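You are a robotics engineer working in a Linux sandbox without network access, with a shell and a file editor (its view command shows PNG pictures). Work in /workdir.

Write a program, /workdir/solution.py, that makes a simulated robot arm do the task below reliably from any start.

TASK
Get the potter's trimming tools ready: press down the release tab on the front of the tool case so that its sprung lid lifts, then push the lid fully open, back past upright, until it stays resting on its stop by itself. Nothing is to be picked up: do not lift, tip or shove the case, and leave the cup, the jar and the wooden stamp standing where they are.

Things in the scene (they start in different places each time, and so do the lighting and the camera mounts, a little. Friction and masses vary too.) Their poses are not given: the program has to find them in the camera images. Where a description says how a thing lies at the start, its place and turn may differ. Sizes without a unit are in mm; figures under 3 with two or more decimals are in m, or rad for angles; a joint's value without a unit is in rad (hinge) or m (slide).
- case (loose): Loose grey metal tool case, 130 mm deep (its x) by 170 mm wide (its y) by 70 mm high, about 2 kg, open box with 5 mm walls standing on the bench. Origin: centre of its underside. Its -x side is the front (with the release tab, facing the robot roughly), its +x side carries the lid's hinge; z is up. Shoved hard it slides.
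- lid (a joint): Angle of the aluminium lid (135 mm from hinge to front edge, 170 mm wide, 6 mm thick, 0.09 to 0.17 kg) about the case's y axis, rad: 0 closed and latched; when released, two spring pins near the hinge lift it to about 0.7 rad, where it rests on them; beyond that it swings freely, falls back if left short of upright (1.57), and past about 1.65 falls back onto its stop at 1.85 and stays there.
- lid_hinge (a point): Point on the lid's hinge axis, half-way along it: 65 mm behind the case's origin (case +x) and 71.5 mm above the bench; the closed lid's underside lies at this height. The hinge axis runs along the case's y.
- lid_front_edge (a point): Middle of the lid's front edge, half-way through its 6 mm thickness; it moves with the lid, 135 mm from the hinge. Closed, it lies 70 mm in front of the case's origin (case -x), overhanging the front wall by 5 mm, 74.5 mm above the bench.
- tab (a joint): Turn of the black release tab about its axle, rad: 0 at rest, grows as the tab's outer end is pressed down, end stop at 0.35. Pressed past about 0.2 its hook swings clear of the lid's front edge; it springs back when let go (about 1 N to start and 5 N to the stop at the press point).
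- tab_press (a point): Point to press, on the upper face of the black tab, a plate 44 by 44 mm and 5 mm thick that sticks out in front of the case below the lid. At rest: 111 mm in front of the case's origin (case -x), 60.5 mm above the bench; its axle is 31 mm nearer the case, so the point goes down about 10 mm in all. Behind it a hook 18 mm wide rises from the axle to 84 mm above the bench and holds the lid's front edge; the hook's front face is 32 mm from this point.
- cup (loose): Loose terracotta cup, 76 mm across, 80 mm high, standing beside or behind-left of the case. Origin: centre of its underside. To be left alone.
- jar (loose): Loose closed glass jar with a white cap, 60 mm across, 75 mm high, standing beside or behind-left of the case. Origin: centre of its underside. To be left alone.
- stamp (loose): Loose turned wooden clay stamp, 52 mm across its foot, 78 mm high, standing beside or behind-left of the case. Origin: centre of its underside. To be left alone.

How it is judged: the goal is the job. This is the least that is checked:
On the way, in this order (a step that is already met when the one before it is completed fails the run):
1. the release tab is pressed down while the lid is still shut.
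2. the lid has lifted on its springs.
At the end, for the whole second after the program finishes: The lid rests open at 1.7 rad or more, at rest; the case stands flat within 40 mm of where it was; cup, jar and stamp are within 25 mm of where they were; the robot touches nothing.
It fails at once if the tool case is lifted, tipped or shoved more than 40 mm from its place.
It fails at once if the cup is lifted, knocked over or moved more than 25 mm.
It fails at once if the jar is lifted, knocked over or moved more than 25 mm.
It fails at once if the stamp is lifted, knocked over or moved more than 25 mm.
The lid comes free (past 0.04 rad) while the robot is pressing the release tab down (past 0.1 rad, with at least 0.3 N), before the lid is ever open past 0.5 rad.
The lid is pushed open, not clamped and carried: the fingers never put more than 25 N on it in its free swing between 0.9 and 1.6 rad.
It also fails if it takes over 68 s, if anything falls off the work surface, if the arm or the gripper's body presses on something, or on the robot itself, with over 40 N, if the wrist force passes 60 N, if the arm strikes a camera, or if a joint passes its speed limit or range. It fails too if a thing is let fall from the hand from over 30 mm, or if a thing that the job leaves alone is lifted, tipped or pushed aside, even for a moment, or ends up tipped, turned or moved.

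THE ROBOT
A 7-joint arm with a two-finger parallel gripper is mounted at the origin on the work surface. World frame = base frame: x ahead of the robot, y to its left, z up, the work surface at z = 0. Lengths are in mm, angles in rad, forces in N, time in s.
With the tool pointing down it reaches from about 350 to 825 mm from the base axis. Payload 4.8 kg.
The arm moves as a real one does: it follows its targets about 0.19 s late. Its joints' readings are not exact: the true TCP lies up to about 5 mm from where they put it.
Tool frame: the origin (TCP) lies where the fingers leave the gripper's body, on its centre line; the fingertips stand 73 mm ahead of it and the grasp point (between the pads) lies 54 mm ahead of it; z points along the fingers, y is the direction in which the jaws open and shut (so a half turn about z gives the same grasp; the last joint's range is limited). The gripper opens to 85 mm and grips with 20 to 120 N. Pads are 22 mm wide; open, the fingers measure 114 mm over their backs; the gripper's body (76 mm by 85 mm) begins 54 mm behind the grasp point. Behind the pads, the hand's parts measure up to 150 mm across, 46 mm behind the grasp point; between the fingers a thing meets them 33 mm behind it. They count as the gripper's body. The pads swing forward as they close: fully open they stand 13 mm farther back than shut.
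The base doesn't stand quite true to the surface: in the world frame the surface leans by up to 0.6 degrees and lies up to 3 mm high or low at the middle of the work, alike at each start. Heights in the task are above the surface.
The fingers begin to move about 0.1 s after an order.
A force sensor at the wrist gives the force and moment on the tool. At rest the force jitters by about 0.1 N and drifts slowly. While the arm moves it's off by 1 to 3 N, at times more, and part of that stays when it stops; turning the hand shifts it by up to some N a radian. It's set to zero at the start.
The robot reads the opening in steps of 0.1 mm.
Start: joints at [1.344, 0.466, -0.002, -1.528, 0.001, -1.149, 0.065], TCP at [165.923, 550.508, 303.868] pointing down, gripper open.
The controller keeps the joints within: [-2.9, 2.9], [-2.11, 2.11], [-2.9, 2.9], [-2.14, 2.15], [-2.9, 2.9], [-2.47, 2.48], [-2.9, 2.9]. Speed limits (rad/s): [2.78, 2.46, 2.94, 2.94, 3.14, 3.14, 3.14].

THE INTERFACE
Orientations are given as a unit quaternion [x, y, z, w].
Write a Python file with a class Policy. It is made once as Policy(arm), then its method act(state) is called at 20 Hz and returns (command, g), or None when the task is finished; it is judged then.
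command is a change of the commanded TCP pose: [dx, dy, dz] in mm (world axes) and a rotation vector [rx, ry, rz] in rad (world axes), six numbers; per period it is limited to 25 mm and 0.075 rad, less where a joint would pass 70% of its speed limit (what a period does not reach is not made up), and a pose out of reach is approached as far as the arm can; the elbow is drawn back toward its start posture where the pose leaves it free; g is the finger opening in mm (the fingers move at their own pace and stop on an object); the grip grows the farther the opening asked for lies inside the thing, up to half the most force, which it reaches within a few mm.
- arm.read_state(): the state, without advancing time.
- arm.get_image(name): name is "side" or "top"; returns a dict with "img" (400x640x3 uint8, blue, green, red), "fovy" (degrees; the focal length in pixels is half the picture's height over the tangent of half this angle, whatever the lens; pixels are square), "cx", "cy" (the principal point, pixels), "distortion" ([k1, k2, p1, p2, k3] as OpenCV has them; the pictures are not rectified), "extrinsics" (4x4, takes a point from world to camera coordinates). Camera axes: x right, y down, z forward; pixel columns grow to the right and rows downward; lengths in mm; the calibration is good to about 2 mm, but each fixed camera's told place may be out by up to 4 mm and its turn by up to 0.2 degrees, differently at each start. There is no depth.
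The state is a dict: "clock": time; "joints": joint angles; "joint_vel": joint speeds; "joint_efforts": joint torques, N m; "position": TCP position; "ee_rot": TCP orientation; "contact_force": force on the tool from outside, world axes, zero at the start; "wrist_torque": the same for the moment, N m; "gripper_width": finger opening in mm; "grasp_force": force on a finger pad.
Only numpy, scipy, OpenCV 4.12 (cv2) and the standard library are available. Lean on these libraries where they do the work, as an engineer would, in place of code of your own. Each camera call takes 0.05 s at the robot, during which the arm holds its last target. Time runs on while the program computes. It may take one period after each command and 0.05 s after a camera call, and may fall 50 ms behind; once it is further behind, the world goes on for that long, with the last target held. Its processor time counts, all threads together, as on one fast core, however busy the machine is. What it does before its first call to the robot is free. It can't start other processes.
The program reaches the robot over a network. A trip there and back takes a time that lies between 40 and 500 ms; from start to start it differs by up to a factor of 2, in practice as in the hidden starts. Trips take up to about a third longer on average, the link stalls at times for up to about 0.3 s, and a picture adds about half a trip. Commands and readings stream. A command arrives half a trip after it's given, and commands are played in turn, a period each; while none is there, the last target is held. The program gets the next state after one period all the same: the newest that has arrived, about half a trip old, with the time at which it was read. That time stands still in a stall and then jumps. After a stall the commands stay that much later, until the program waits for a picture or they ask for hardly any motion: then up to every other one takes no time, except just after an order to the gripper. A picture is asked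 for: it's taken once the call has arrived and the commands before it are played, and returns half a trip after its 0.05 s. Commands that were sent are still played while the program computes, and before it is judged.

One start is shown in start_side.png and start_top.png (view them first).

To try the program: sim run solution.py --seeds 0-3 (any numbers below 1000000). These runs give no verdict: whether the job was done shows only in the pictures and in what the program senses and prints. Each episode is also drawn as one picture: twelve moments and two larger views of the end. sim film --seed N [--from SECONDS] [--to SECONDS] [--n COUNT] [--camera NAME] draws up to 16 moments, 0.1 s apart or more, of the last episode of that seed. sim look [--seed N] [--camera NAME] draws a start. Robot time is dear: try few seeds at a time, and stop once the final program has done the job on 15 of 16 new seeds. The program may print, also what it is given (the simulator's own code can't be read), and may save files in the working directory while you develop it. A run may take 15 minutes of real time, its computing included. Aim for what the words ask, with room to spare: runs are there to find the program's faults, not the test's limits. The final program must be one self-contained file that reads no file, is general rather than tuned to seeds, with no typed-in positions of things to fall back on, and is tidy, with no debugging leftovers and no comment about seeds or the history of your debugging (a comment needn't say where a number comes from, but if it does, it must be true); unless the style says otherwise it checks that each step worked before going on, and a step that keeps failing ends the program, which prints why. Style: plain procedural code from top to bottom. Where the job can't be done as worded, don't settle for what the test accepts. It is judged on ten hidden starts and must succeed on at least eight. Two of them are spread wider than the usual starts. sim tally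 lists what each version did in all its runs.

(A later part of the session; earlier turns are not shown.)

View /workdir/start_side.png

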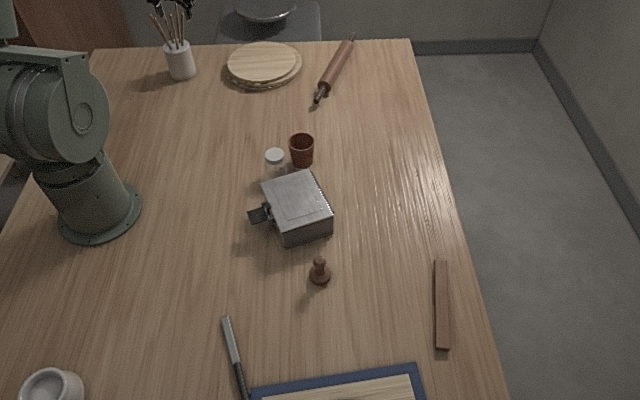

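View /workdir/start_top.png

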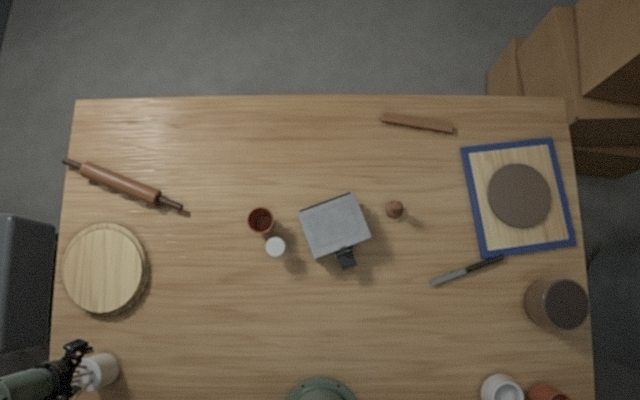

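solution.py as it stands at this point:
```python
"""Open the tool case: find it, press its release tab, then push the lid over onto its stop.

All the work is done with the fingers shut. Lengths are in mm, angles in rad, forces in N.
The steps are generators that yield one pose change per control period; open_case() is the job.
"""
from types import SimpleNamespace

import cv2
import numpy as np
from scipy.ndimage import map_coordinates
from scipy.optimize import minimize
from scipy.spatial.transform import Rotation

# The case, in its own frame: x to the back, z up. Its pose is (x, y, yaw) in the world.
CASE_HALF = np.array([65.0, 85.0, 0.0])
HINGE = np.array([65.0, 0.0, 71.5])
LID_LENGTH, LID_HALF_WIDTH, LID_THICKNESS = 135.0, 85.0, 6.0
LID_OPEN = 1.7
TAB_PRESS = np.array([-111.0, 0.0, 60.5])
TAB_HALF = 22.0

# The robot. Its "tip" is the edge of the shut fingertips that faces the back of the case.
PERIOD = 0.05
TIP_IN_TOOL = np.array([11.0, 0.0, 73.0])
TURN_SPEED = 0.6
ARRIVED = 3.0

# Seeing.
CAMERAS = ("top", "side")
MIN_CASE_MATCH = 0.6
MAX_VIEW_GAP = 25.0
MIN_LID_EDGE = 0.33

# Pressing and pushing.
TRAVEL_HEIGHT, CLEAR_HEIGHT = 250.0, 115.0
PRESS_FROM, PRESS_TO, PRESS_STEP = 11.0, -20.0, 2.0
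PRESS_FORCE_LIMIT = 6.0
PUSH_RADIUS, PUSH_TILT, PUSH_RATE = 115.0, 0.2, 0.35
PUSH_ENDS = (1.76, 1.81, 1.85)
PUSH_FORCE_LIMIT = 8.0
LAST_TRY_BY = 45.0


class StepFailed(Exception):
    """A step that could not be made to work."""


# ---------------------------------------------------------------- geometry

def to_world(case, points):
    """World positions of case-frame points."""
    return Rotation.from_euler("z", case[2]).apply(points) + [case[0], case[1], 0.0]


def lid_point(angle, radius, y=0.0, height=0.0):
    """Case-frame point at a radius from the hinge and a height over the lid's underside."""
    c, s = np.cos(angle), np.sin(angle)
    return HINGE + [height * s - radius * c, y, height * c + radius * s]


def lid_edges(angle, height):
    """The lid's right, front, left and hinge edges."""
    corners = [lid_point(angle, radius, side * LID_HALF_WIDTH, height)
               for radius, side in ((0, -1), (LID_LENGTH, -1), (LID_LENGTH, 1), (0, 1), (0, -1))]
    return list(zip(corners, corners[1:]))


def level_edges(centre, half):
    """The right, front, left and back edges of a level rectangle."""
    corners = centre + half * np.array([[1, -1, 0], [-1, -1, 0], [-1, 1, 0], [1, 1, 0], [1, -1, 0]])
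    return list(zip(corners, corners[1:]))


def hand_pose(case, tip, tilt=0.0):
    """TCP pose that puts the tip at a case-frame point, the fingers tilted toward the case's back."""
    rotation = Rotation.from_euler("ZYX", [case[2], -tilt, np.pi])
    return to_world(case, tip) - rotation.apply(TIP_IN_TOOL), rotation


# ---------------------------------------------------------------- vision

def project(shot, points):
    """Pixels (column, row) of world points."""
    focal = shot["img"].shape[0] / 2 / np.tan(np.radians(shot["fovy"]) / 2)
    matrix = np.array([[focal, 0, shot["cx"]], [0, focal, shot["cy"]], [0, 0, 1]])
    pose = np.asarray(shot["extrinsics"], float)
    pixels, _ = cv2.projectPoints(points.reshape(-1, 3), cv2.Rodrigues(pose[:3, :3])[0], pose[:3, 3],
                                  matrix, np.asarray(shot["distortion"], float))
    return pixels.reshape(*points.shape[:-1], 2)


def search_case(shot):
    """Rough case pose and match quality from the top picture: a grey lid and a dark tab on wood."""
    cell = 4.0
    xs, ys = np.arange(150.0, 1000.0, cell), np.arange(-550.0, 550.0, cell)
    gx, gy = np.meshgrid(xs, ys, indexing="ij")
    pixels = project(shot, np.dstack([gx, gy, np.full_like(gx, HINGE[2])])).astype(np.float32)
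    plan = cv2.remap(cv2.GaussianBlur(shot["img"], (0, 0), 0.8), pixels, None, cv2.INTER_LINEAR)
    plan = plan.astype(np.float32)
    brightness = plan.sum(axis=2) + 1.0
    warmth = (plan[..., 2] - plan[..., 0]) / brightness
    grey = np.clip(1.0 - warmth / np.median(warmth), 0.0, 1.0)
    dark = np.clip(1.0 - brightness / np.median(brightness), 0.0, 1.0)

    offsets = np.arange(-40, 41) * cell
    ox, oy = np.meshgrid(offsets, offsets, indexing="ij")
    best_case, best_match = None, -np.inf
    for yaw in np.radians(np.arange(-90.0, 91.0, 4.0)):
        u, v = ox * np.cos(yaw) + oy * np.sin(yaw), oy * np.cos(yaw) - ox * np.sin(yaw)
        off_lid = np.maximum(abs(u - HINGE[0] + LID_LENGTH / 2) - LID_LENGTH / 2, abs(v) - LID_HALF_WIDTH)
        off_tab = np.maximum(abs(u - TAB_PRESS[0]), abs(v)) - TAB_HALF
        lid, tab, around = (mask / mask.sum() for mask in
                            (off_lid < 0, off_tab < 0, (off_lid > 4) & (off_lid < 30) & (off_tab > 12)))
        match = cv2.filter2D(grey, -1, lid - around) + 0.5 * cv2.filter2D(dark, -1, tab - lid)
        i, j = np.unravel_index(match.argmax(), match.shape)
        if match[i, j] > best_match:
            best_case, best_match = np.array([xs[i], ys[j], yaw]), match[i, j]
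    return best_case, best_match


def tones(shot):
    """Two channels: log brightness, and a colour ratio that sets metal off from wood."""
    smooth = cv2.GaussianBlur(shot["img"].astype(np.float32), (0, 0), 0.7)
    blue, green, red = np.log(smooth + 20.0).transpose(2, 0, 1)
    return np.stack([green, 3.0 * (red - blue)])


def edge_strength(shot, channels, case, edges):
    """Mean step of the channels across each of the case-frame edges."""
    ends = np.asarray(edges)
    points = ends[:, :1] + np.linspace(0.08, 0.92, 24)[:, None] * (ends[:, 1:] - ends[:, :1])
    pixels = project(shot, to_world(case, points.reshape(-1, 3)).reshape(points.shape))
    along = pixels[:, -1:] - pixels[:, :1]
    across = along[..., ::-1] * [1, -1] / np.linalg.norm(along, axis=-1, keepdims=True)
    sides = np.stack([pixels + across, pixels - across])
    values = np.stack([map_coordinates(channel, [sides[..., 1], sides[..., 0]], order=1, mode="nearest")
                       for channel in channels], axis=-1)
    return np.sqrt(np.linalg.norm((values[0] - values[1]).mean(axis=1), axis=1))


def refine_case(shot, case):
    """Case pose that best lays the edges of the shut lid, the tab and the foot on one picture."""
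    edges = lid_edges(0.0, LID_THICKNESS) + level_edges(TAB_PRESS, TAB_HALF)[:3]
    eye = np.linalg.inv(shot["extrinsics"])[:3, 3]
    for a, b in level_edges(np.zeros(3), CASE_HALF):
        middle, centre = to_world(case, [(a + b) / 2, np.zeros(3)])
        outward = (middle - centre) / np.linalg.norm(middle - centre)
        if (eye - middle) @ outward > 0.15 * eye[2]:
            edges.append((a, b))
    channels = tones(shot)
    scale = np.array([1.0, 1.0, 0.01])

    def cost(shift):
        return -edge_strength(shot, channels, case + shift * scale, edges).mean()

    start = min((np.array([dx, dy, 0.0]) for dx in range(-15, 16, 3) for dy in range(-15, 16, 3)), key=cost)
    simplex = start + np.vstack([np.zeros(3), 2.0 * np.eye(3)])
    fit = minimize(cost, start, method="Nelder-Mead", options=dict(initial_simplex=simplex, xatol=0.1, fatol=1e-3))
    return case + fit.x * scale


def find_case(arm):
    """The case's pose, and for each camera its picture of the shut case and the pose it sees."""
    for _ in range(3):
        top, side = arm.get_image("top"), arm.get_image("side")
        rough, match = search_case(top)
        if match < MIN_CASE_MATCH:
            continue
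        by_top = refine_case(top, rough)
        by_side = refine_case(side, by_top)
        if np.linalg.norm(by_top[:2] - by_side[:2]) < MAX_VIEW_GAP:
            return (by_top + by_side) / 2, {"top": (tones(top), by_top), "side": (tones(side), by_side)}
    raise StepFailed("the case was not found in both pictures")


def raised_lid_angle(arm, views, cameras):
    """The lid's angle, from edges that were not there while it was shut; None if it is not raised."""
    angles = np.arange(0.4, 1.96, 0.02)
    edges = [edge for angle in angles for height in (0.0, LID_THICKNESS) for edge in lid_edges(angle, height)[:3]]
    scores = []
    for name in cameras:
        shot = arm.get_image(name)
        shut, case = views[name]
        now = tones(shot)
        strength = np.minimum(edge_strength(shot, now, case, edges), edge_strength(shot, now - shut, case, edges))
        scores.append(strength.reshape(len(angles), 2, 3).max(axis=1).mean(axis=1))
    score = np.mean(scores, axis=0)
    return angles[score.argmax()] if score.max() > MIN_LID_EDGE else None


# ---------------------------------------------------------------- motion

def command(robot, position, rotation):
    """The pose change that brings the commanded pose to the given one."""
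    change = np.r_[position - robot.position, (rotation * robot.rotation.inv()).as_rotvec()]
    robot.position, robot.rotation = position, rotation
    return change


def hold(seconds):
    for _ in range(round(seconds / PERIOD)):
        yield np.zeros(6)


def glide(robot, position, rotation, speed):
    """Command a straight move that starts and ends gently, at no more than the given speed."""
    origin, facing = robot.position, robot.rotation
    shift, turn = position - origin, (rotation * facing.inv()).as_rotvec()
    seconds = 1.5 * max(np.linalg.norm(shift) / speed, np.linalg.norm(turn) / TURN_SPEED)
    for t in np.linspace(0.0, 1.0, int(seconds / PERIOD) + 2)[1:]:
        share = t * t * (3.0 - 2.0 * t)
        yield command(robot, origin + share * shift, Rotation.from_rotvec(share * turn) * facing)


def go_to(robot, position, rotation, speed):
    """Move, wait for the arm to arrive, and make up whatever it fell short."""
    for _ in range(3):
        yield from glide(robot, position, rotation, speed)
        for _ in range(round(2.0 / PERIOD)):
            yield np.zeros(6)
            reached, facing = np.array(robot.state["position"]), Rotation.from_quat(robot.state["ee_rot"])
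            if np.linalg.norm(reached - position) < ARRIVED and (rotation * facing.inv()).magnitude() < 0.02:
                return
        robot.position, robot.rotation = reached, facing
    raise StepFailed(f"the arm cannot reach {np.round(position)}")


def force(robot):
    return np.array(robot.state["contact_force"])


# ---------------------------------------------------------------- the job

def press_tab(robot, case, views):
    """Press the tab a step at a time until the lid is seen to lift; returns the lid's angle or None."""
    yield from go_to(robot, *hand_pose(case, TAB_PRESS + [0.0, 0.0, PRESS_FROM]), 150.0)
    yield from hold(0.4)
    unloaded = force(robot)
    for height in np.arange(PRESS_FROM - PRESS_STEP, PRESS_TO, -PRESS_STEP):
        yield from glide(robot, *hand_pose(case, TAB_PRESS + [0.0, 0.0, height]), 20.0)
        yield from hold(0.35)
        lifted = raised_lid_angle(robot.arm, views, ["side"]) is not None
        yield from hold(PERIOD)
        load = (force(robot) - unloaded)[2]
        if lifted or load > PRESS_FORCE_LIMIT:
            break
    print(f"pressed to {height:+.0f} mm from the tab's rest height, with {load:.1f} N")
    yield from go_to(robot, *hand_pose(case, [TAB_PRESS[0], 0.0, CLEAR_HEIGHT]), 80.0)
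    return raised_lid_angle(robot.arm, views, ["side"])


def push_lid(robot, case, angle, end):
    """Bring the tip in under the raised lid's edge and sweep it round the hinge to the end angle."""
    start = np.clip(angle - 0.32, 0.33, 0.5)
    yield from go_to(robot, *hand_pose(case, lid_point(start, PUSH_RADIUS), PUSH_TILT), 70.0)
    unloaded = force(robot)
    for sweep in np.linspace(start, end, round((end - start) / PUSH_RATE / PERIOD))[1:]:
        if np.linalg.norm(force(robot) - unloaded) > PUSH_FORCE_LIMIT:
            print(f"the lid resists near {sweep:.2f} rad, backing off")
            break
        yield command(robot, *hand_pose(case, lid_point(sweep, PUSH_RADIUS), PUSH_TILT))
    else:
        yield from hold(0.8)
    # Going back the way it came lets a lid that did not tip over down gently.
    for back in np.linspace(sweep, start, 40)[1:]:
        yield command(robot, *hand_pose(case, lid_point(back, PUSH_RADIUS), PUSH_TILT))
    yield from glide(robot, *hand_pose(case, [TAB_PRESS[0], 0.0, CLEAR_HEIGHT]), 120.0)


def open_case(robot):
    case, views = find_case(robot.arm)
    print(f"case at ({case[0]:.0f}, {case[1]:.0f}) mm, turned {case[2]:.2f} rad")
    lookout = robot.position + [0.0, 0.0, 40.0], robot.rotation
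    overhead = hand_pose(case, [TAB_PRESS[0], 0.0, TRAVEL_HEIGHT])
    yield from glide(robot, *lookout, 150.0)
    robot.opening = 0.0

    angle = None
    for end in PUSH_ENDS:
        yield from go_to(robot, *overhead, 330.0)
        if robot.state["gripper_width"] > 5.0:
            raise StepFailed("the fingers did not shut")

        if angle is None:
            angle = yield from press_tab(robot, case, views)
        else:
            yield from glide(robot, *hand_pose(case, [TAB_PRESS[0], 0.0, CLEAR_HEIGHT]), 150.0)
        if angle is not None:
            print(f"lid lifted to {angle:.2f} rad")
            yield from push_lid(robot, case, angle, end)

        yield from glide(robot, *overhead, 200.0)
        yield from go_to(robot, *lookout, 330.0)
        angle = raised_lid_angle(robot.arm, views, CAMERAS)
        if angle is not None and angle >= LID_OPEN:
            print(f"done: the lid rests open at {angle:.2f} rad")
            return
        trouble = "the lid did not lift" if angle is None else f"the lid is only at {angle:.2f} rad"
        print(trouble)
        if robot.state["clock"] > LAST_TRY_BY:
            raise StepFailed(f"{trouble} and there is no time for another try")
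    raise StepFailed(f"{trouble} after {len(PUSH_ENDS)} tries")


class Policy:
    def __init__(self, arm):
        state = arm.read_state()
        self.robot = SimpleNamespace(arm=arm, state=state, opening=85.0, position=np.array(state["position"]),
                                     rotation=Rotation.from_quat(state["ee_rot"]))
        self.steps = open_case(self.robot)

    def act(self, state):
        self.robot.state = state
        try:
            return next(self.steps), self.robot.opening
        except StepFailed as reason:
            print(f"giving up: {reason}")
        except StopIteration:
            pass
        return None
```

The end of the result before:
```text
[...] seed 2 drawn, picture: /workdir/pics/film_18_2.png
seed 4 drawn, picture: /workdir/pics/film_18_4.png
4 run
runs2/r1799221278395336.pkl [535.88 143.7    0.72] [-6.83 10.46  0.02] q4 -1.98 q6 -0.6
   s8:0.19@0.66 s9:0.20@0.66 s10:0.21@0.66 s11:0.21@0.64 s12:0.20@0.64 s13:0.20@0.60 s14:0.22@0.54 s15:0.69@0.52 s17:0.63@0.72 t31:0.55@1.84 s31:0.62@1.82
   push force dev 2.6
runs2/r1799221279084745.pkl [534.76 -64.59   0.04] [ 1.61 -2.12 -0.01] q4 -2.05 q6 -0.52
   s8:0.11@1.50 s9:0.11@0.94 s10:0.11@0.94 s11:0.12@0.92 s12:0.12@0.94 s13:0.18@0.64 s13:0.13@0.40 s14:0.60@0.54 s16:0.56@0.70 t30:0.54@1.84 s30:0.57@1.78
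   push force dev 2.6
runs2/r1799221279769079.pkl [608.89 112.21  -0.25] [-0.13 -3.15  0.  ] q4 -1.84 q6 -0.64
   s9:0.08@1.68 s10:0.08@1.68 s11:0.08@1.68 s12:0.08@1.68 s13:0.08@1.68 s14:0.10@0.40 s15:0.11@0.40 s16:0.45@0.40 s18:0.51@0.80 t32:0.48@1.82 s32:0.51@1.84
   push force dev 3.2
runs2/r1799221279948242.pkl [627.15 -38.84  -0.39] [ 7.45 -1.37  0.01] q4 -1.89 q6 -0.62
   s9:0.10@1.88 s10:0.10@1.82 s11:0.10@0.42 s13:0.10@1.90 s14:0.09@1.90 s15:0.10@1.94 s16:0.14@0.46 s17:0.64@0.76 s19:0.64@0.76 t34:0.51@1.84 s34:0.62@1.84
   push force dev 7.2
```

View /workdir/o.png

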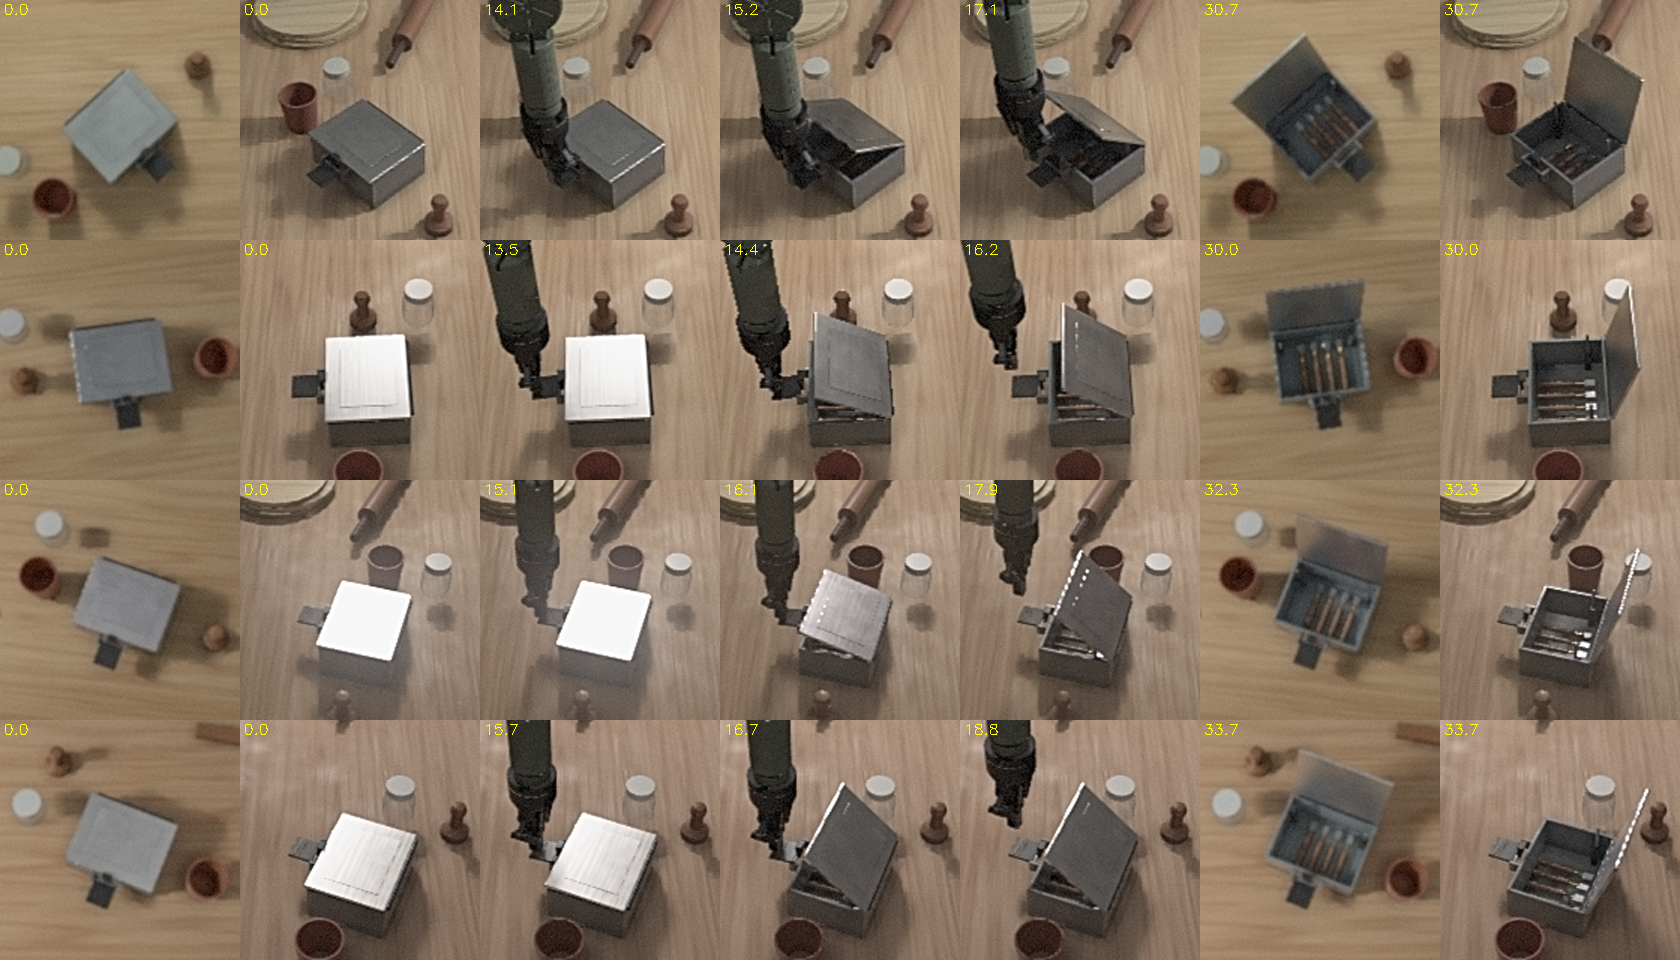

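```bash
cd /workdir; python3 - <<'E'
import pickle,glob,numpy as np
np.set_printoptions(precision=1,suppress=True,linewidth=200)
L,H=pickle.load(open('runs2/r1799221279948242.pkl','rb'))
F0=None
for s,p in L:
    if s['clock']>18.8:
        if F0 is None:F0=s['contact_force']
        if np.linalg.norm(s['contact_force']-F0)>2.2: print(round(s['clock'],2),s['position'],s['contact_force'])
E
sim film --seed 2 --from 16.5 --to 25 --n 16
```

```text
28.02 [563.2 -12.5 189.5] [ 4.6 -4.9  1.7]
30.73 [463.8  87.6 326.6] [ 2.  -3.4  0.4]
31.19 [416.7 160.8 329.8] [ 2.9 -2.9  0.4]
31.24 [411.  169.6 330.1] [ 3.9 -2.  -0.3]
31.28 [406.2 177.  330.4] [ 3.1 -1.1 -1.1]
31.33 [400.3 186.1 330.8] [ 2.8 -3.1  1. ]
31.39 [393.5 196.8 331.2] [ 2.3 -2.9  0.2]
31.44 [387.5 206.1 331.6] [ 2.4 -3.3  0.9]
31.47 [384.6 210.8 331.8] [ 1.8 -2.1  0.9]
31.5 [380.6 217.1 332. ] [ 1.7 -1.9  0.7]
31.55 [374.6 226.6 332.4] [ 3.2 -2.3  0.6]
31.64 [363.6 244.3 333. ] [ 2.5 -1.3  0.6]
31.67 [360.6 249.2 333.2] [ 3.9 -1.7  0.2]
31.68 [358.6 252.5 333.3] [ 3.1 -1.2  0. ]
31.73 [352.6 262.3 333.7] [ 2.8 -0.7  1.3]
31.82 [342.1 278.3 333.8] [ 4.1 -1.1  0.1]
31.82 [342.1 278.3 333.8] [ 4.1 -1.1  0.1]
31.82 [342.1 278.3 333.8] [ 4.1 -1.1  0.1]
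31.82 [342.1 278.3 333.8] [ 4.1 -1.1  0.1]
32.01 [315.4 311.9 334. ] [ 1.4 -0.9  0.5]
32.06 [308.9 321.  334.6] [ 2.1 -0.2  0.5]
32.13 [299.9 335.2 335.9] [ 1.5 -0.6  0.8]
32.17 [295.  343.2 336.5] [ 1.9 -0.6  1.6]
32.22 [290.  351.  336.9] [ 2.2 -1.1 -0. ]
32.27 [284.1 360.3 337.1] [ 2.5 -1.4 -0.7]
32.27 [283.1 361.8 337.2] [ 1.8 -1.4 -1.4]
32.32 [278.2 369.4 337.3] [ 2.4 -2.3 -1.6]
32.37 [272.4 378.4 337.5] [ 1.6 -1.3  0.4]
32.48 [259. 399. 338.] [2.  0.7 1.9]
32.53 [253.5 407.5 338.5] [ 1.4 -0.2  0. ]
32.58 [248.4 416.4 339.2] [ 1.2 -0.4  0.3]
32.63 [243.6 425.5 339.9] [ 2.2 -1.1  0.6]
32.68 [238.9 434.5 340.4] [1.3 0.4 0.6]
32.72 [235.7 440.3 340.5] [ 2.2 -0.1  1.2]
32.77 [231.  448.5 340.3] [1.8 0.1 0.8]
32.79 [228.6 452.5 340.2] [ 0.9 -0.6  1.2]
32.84 [223.9 460.1 340. ] [ 1.2 -1.  -0. ]
32.91 [217.8 469.8 339.9] [ 1.4 -0.5 -0.6]
32.96 [213.3 476.8 340. ] [ 1.5 -0.5 -0.5]
33.02 [208.3 484.7 340.5] [ 0.4 -0.5 -0.5]
33.07 [204.2 491.2 341. ] [ 0.6 -0.2  0.5]
33.14 [198.4 500.4 341.8] [ 1.9  0.7 -1. ]
33.19 [194.7 506.2 342.2] [1.5 0.4 0.5]
33.24 [191.2 511.6 342.5] [ 1.5  0.5 -0.7]
33.29 [187.9 516.7 342.8] [0.8 1.5 0.6]
33.33 [185.8 520.  342.9] [ 1.2 -0.  -0.2]
33.38 [182.9 524.5 343. ] [-0.4 -0.   0.7]
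33.43 [179.7 529.4 343. ] [-0.1  0.1  0.8]
33.48 [177.2 533.3 343.1] [0.4 1.2 0.1]
33.54 [174.2 537.5 343.1] [-0.1 -0.5  0.6]
33.59 [171.7 540.8 343.2] [ 0.5 -0.2  0. ]
33.64 [169.2 543.8 343.3] [0.6 0.4 0.1]
33.69 [167.3 546.3 343.4] [-0.1  0.6  0.2]
33.74 [166.2 548.1 343.5] [-0.2  0.2 -0.4]
picture: /workdir/pics/part_0_2.png
```

View /workdir/pics/part_0_2.png

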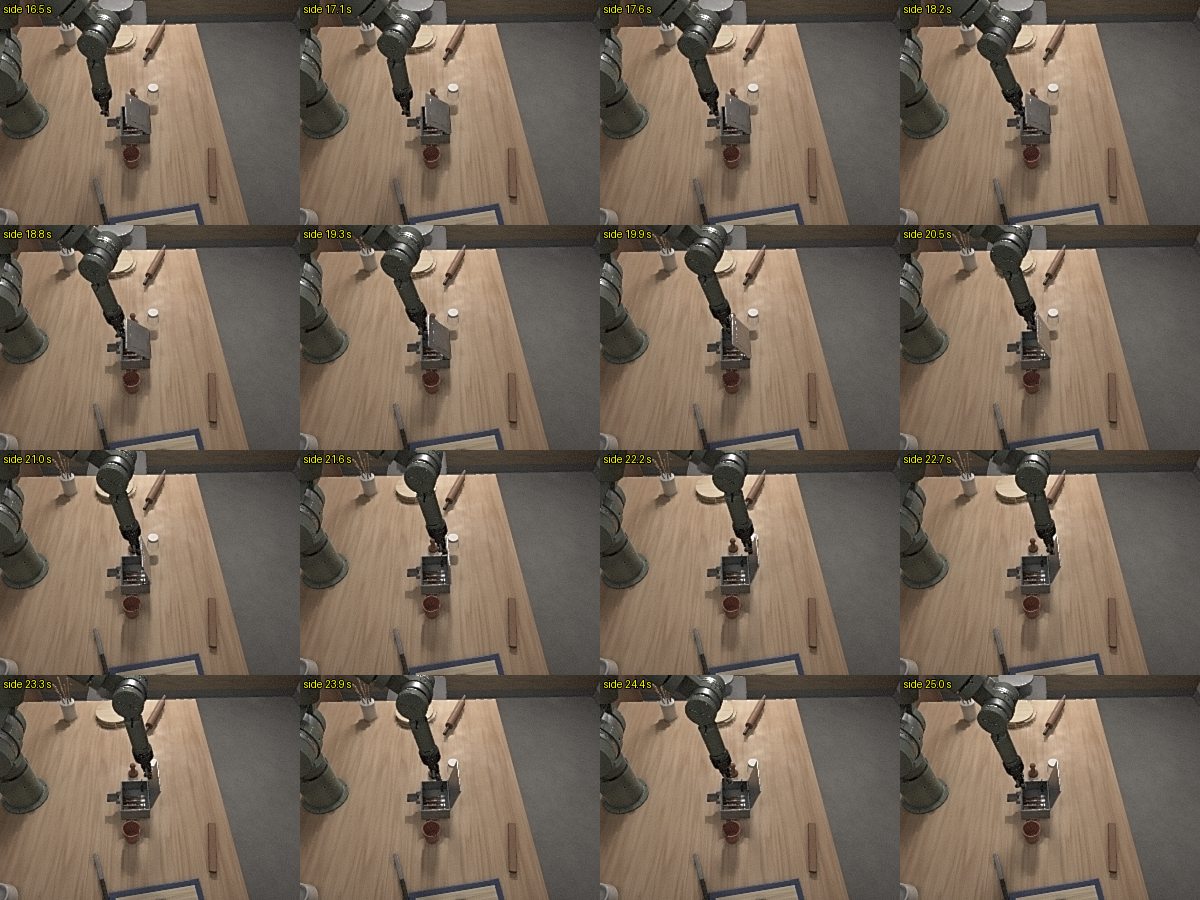

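```bash
cd /workdir; python3 - <<'E'
s=open('solution.py').read()
def rep(a,b):
    global s
    assert s.count(a)==1,a
    s=s.replace(a,b)
rep('from types import','from collections import deque\nfrom types import')
rep('LAST_TRY_BY = 45.0\n','\n# Seconds allowed, and needed for a further try with and without pressing the tab.\nTIME_LIMIT, FULL_TRY_TIME, PUSH_TRY_TIME = 68.0, 35.0, 23.0\n')
rep('''    return np.array(robot.state["contact_force"])''','''    """The wrist force, with single-reading spikes filtered out."""
    return np.median(robot.forces, axis=0)''')
rep('''    yield from hold(0.4)
    unloaded = force(robot)
''','''    # A reference picture with the hand already in it keeps the hand's outline from counting as the lid's.
    hovering = {"side": (tones(robot.arm.get_image("side")), views["side"][1])}
    yield from hold(0.2)
    unloaded = force(robot)
''')
rep('''hold(0.35)
        lifted = raised_lid_angle(robot.arm, views, ["side"]) is not None
        yield from hold(PERIOD)''','''hold(0.3)
        lifted = raised_lid_angle(robot.arm, hovering, ["side"]) is not None
        yield from hold(0.15)''')
rep('''robot.state["clock"] > LAST_TRY_BY:''','''robot.state["clock"] + (FULL_TRY_TIME if angle is None else PUSH_TRY_TIME) > TIME_LIMIT:''')
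rep('''rotation=Rotation.from_quat(state["ee_rot"]))
        self.steps''','''rotation=Rotation.from_quat(state["ee_rot"]),
                                     forces=deque([state["contact_force"]], maxlen=3))
        self.steps''')
rep('''        self.robot.state = state
''','''        if state["clock"] > self.robot.state["clock"]:
            self.robot.forces.append(state["contact_force"])
        self.robot.state = state
''')
rep('''def edge_strength(shot, channels, case, edges):
    """Mean step of the channels across each of the case-frame edges."""''','''def edge_strength(shot, channels, case, edges):
    """Root of the mean step across each case-frame edge; the root keeps one glaring edge from dominating."""''')
rep('"the lid did not lift" if','"the lid is not seen raised" if')
open('solution.py','w').write(s)
open('f1.py','w').write(s.replace('(1.76, 1.81, 1.85)','(1.3, 1.76, 1.85)'))
open('f2.py','w').write(s.replace('if lifted or load > PRESS_FORCE_LIMIT:','if lifted or load > PRESS_FORCE_LIMIT or robot.state["clock"] < 12 and height < 6:'))
open('f3.py','w').write(s.replace('if lifted or load >','if load >'))
E
sim run f1.py --seeds 6; sim run f2.py --seeds 7; sim run f3.py --seeds 8
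```

```text
seed 6: ran (55.83 s, 0.28 s of it while the program computed)
  peaks (forces smoothed over 0.04 s; joint_speed as a share of its limit): {'wrist_N': 3.24, 'joint_speed': 0.19}
  printed:
    case at (614, -135) mm, turned -0.48 rad
    pressed to -3 mm from the tab's rest height, with 2.3 N
    lid lifted to 0.72 rad
    the lid is only at 0.74 rad
    lid lifted to 0.74 rad
    done: the lid rests open at 1.82 rad
seed 6 drawn, picture: /workdir/pics/film_19_6.png
1 run
seed 7: ran (37.3 s, 0.27 s of it while the program computed)
  peaks (forces smoothed over 0.04 s; joint_speed as a share of its limit): {'wrist_N': 3.58, 'joint_speed': 0.15}
  printed:
    case at (505, 151) mm, turned -0.48 rad
    pressed to -7 mm from the tab's rest height, with 2.9 N
    lid lifted to 0.76 rad
    done: the lid rests open at 1.82 rad
seed 7 drawn, picture: /workdir/pics/film_20_7.png
1 run
seed 8: ran (36.55 s, 0.27 s of it while the program computed)
  peaks (forces smoothed over 0.04 s; joint_speed as a share of its limit): {'wrist_N': 15.26, 'joint_speed': 0.19}
  printed:
    case at (542, 119) mm, turned 0.27 rad
    pressed to -15 mm from the tab's rest height, with 15.4 N
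    lid lifted to 0.68 rad
    done: the lid rests open at 1.82 rad
seed 8 drawn, picture: /workdir/pics/film_21_8.png
1 run
```

```bash
cd /workdir; python3 - <<'E'
s=open('solution.py').read()
open('f2.py','w').write(s.replace('if lifted or load > PRESS_FORCE_LIMIT:','if lifted or load > PRESS_FORCE_LIMIT or robot.state["clock"] < 20 and height < 4:'))
E
sim run f2.py --seeds 1; sim run solution.py --seeds 100-107
```

```text
seed 1: ran (51.28 s, 0.29 s of it while the program computed)
  peaks (forces smoothed over 0.04 s; joint_speed as a share of its limit): {'wrist_N': 2.93, 'joint_speed': 0.2}
  printed:
    case at (536, 144) mm, turned 0.72 rad
    pressed to +3 mm from the tab's rest height, with -0.3 N
    the lid is not seen raised
    pressed to -5 mm from the tab's rest height, with 2.4 N
    lid lifted to 0.72 rad
    done: the lid rests open at 1.82 rad
seed 1 drawn, picture: /workdir/pics/film_22_1.png
1 run
seed 100: ran (34.68 s, 0.3 s of it while the program computed)
  peaks (forces smoothed over 0.04 s; joint_speed as a share of its limit): {'wrist_N': 3.39, 'joint_speed': 0.16}
  printed:
    case at (558, 99) mm, turned 0.08 rad
    pressed to -7 mm from the tab's rest height, with 3.1 N
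    lid lifted to 0.70 rad
    done: the lid rests open at 1.88 rad
seed 101: ran (34.96 s, 0.29 s of it while the program computed)
  peaks (forces smoothed over 0.04 s; joint_speed as a share of its limit): {'wrist_N': 3.74, 'joint_speed': 0.18}
  printed:
    case at (616, -74) mm, turned -0.35 rad
    pressed to -5 mm from the tab's rest height, with 2.8 N
    lid lifted to 0.72 rad
    done: the lid rests open at 1.84 rad
seed 102: ran (35.82 s, 0.29 s of it while the program computed)
  peaks (forces smoothed over 0.04 s; joint_speed as a share of its limit): {'wrist_N': 4.02, 'joint_speed': 0.14}
  printed:
    case at (619, 49) mm, turned -0.42 rad
    pressed to -5 mm from the tab's rest height, with 2.5 N
    lid lifted to 0.76 rad
    done: the lid rests open at 1.82 rad
seed 103: ran (34.61 s, 0.28 s of it while the program computed)
  peaks (forces smoothed over 0.04 s; joint_speed as a share of its limit): {'wrist_N': 2.9, 'joint_speed': 0.26}
  printed:
    case at (586, -119) mm, turned 0.01 rad
    pressed to -5 mm from the tab's rest height, with 2.3 N
    lid lifted to 0.70 rad
    done: the lid rests open at 1.84 rad
seed 104: ran (34.32 s, 0.27 s of it while the program computed)
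  peaks (forces smoothed over 0.04 s; joint_speed as a share of its limit): {'wrist_N': 2.78, 'joint_speed': 0.17}
  printed:
    case at (615, 1) mm, turned -0.19 rad
    pressed to -5 mm from the tab's rest height, with 2.4 N
    lid lifted to 0.70 rad
    done: the lid rests open at 1.84 rad
seed 105: ran (35.78 s, 0.28 s of it while the program computed)
  peaks (forces smoothed over 0.04 s; joint_speed as a share of its limit): {'wrist_N': 3.66, 'joint_speed': 0.15}
  printed:
    case at (562, 114) mm, turned -0.27 rad
    pressed to -5 mm from the tab's rest height, with 2.9 N
    lid lifted to 0.74 rad
    done: the lid rests open at 1.84 rad
seed 106: ran (37.41 s, 0.28 s of it while the program computed)
  peaks (forces smoothed over 0.04 s; joint_speed as a share of its limit): {'wrist_N': 3.34, 'joint_speed': 0.31}
  printed:
    case at (529, -172) mm, turned 0.28 rad
    pressed to -5 mm from the tab's rest height, with 2.7 N
    lid lifted to 0.72 rad
    done: the lid rests open at 1.84 rad
seed 107: ran (33.01 s, 0.28 s of it while the program computed)
  peaks (forces smoothed over 0.04 s; joint_speed as a share of its limit): {'wrist_N': 3.3, 'joint_speed': 0.2}
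  printed:
    case at (540, 99) mm, turned 0.38 rad
    pressed to -7 mm from the tab's rest height, with 2.5 N
    lid lifted to 0.70 rad
    done: the lid rests open at 1.88 rad
seed 100 drawn, picture: /workdir/pics/film_30_100.png
seed 101 drawn, picture: /workdir/pics/film_30_101.png
seed 102 drawn, picture: /workdir/pics/film_30_102.png
seed 103 drawn, picture: /workdir/pics/film_30_103.png
seed 104 drawn, picture: /workdir/pics/film_30_104.png
seed 105 drawn, picture: /workdir/pics/film_30_105.png
seed 106 drawn, picture: /workdir/pics/film_30_106.png
seed 107 drawn, picture: /workdir/pics/film_30_107.png
8 run
```

```bash
cd /workdir; sim run solution.py --seeds 108-115 | grep -v drawn; sim tally; python3 - <<'E'
import cv2,glob,numpy as np
T=[]
for s in range(100,116):
    im=cv2.imread(glob.glob('pics/film_*_%d.png'%s)[0])
    a=cv2.resize(im[45:175,85:215],(240,240),interpolation=cv2.INTER_CUBIC);b=cv2.resize(im[765:1025,770:1030],(240,240))
    cv2.putText(a,str(s),(3,16),0,.6,(0,255,255));T.append(np.hstack([a,b]))
cv2.imwrite('o.png',np.vstack([np.hstack(T[i:i+4]) for i in range(0,16,4)]))
E
```

View /workdir/o.png

```text
seed 108: ran (32.73 s, 0.29 s of it while the program computed)
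  peaks (forces smoothed over 0.04 s; joint_speed as a share of its limit): {'wrist_N': 3.76, 'joint_speed': 0.24}
  printed:
    case at (634, -54) mm, turned 0.06 rad
    pressed to -5 mm from the tab's rest height, with 3.3 N
    lid lifted to 0.70 rad
    done: the lid rests open at 1.78 rad
seed 109: ran (33.99 s, 0.29 s of it while the program computed)
  peaks (forces smoothed over 0.04 s; joint_speed as a share of its limit): {'wrist_N': 2.95, 'joint_speed': 0.17}
  printed:
    case at (593, 9) mm, turned -0.14 rad
    pressed to -5 mm from the tab's rest height, with 2.1 N
    lid lifted to 0.74 rad
    done: the lid rests open at 1.84 rad
seed 110: ran (34.7 s, 0.28 s of it while the program computed)
  peaks (forces smoothed over 0.04 s; joint_speed as a share of its limit): {'wrist_N': 3.67, 'joint_speed': 0.22}
  printed:
    case at (627, 73) mm, turned 0.28 rad
    pressed to -7 mm from the tab's rest height, with 3.1 N
    lid lifted to 0.68 rad
    done: the lid rests open at 1.82 rad
seed 111: ran (34.79 s, 0.28 s of it while the program computed)
  peaks (forces smoothed over 0.04 s; joint_speed as a share of its limit): {'wrist_N': 2.77, 'joint_speed': 0.26}
  printed:
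    case at (644, -90) mm, turned 0.45 rad
    pressed to -3 mm from the tab's rest height, with 2.1 N
    lid lifted to 0.72 rad
    done: the lid rests open at 1.88 rad
seed 112: ran (34.73 s, 0.25 s of it while the program computed)
  peaks (forces smoothed over 0.04 s; joint_speed as a share of its limit): {'wrist_N': 3.07, 'joint_speed': 0.15}
  printed:
    case at (553, 97) mm, turned -0.31 rad
    pressed to -5 mm from the tab's rest height, with 2.5 N
    lid lifted to 0.76 rad
    done: the lid rests open at 1.84 rad
seed 113: ran (35.37 s, 0.28 s of it while the program computed)
  peaks (forces smoothed over 0.04 s; joint_speed as a share of its limit): {'wrist_N': 3.97, 'joint_speed': 0.28}
  printed:
    case at (641, -176) mm, turned 0.38 rad
    pressed to -5 mm from the tab's rest height, with 2.9 N
    lid lifted to 0.72 rad
    done: the lid rests open at 1.84 rad
seed 114: ran (33.16 s, 0.28 s of it while the program computed)
  peaks (forces smoothed over 0.04 s; joint_speed as a share of its limit): {'wrist_N': 2.87, 'joint_speed': 0.29}
  printed:
    case at (529, -162) mm, turned 0.04 rad
    pressed to -5 mm from the tab's rest height, with 2.2 N
    lid lifted to 0.70 rad
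    done: the lid rests open at 1.84 rad
seed 115: ran (34.92 s, 0.28 s of it while the program computed)
  peaks (forces smoothed over 0.04 s; joint_speed as a share of its limit): {'wrist_N': 3.64, 'joint_speed': 0.23}
  printed:
    case at (531, 14) mm, turned 0.51 rad
    pressed to -7 mm from the tab's rest height, with 2.3 N
    lid lifted to 0.70 rad
    done: the lid rests open at 1.78 rad
8 run
version 1, cap.py: 12 runs, on seeds 0-11; peak wrist force 0 N, highest fall 0 mm, largest shift of a thing to be left alone 0 mm
version 2, exp.py: 2 runs, on seeds 3,5; peak wrist force 9 N, highest fall 0 mm, largest shift of a thing to be left alone 0 mm
version 3, dev.py: 4 runs, on seeds 0-2,4; peak wrist force 4 N, highest fall 0 mm, largest shift of a thing to be left alone 0 mm
version 4, f1.py: 1 runs, on seeds 6; peak wrist force 3 N, highest fall 0 mm, largest shift of a thing to be left alone 0 mm
version 5, f2.py: 1 runs, on seeds 7; peak wrist force 4 N, highest fall 0 mm, largest shift of a thing to be left alone 0 mm
version 6, f3.py: 1 runs, on seeds 8; peak wrist force 15 N, highest fall 0 mm, largest shift of a thing to be left alone 0 mm
version 7, f2.py: 1 runs, on seeds 1; peak wrist force 3 N, highest fall 0 mm, largest shift of a thing to be left alone 0 mm
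version 8, solution.py as it stands: 16 runs, on seeds 100-115; peak wrist force 4 N, highest fall 0 mm, largest shift of a thing to be left alone 0 mm
```

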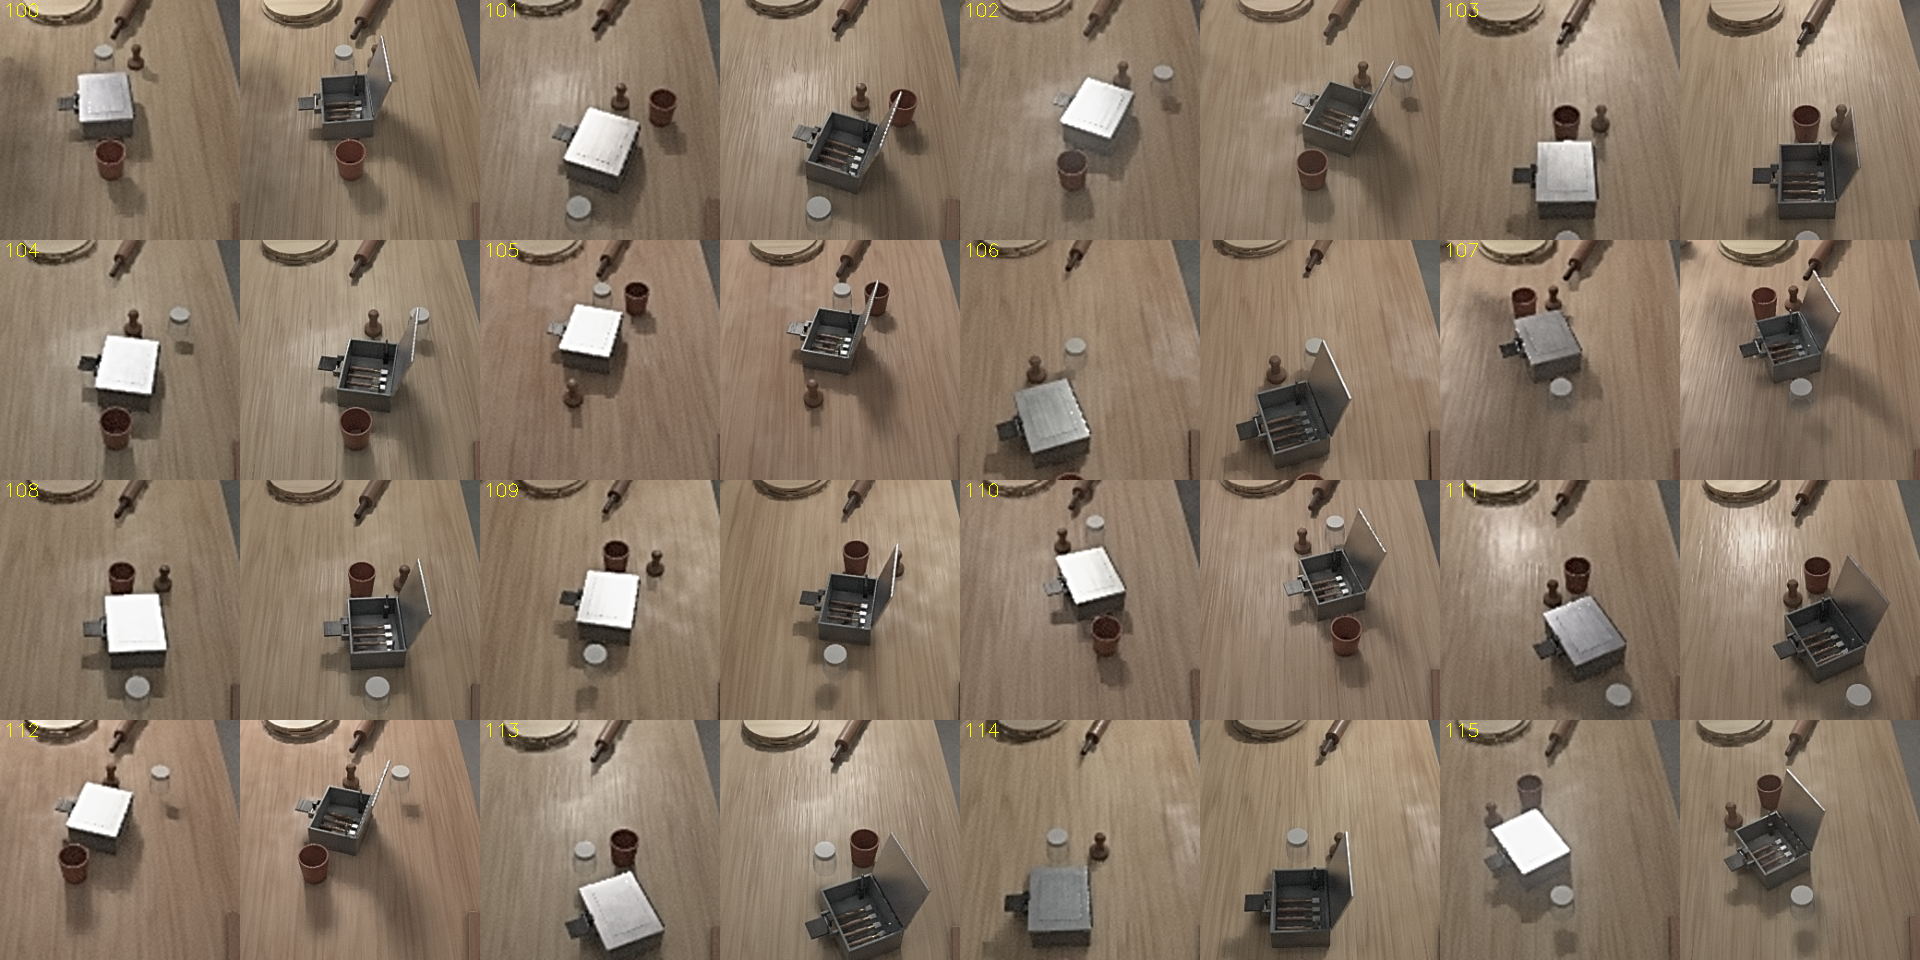

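```bash
cd /workdir; rm -rf cap.py exp.py dev.py f?.py mot.py vis.py v?.py tv.py view.py wrap.txt o.png top.png side.png data runs runs2 __pycache__; ls; sim tally | tail -1
```

```text
pics
solution.py
start_side.png
start_top.png
version 8, solution.py as it stands: 16 runs, on seeds 100-115; peak wrist force 4 N, highest fall 0 mm, largest shift of a thing to be left alone 0 mm
```

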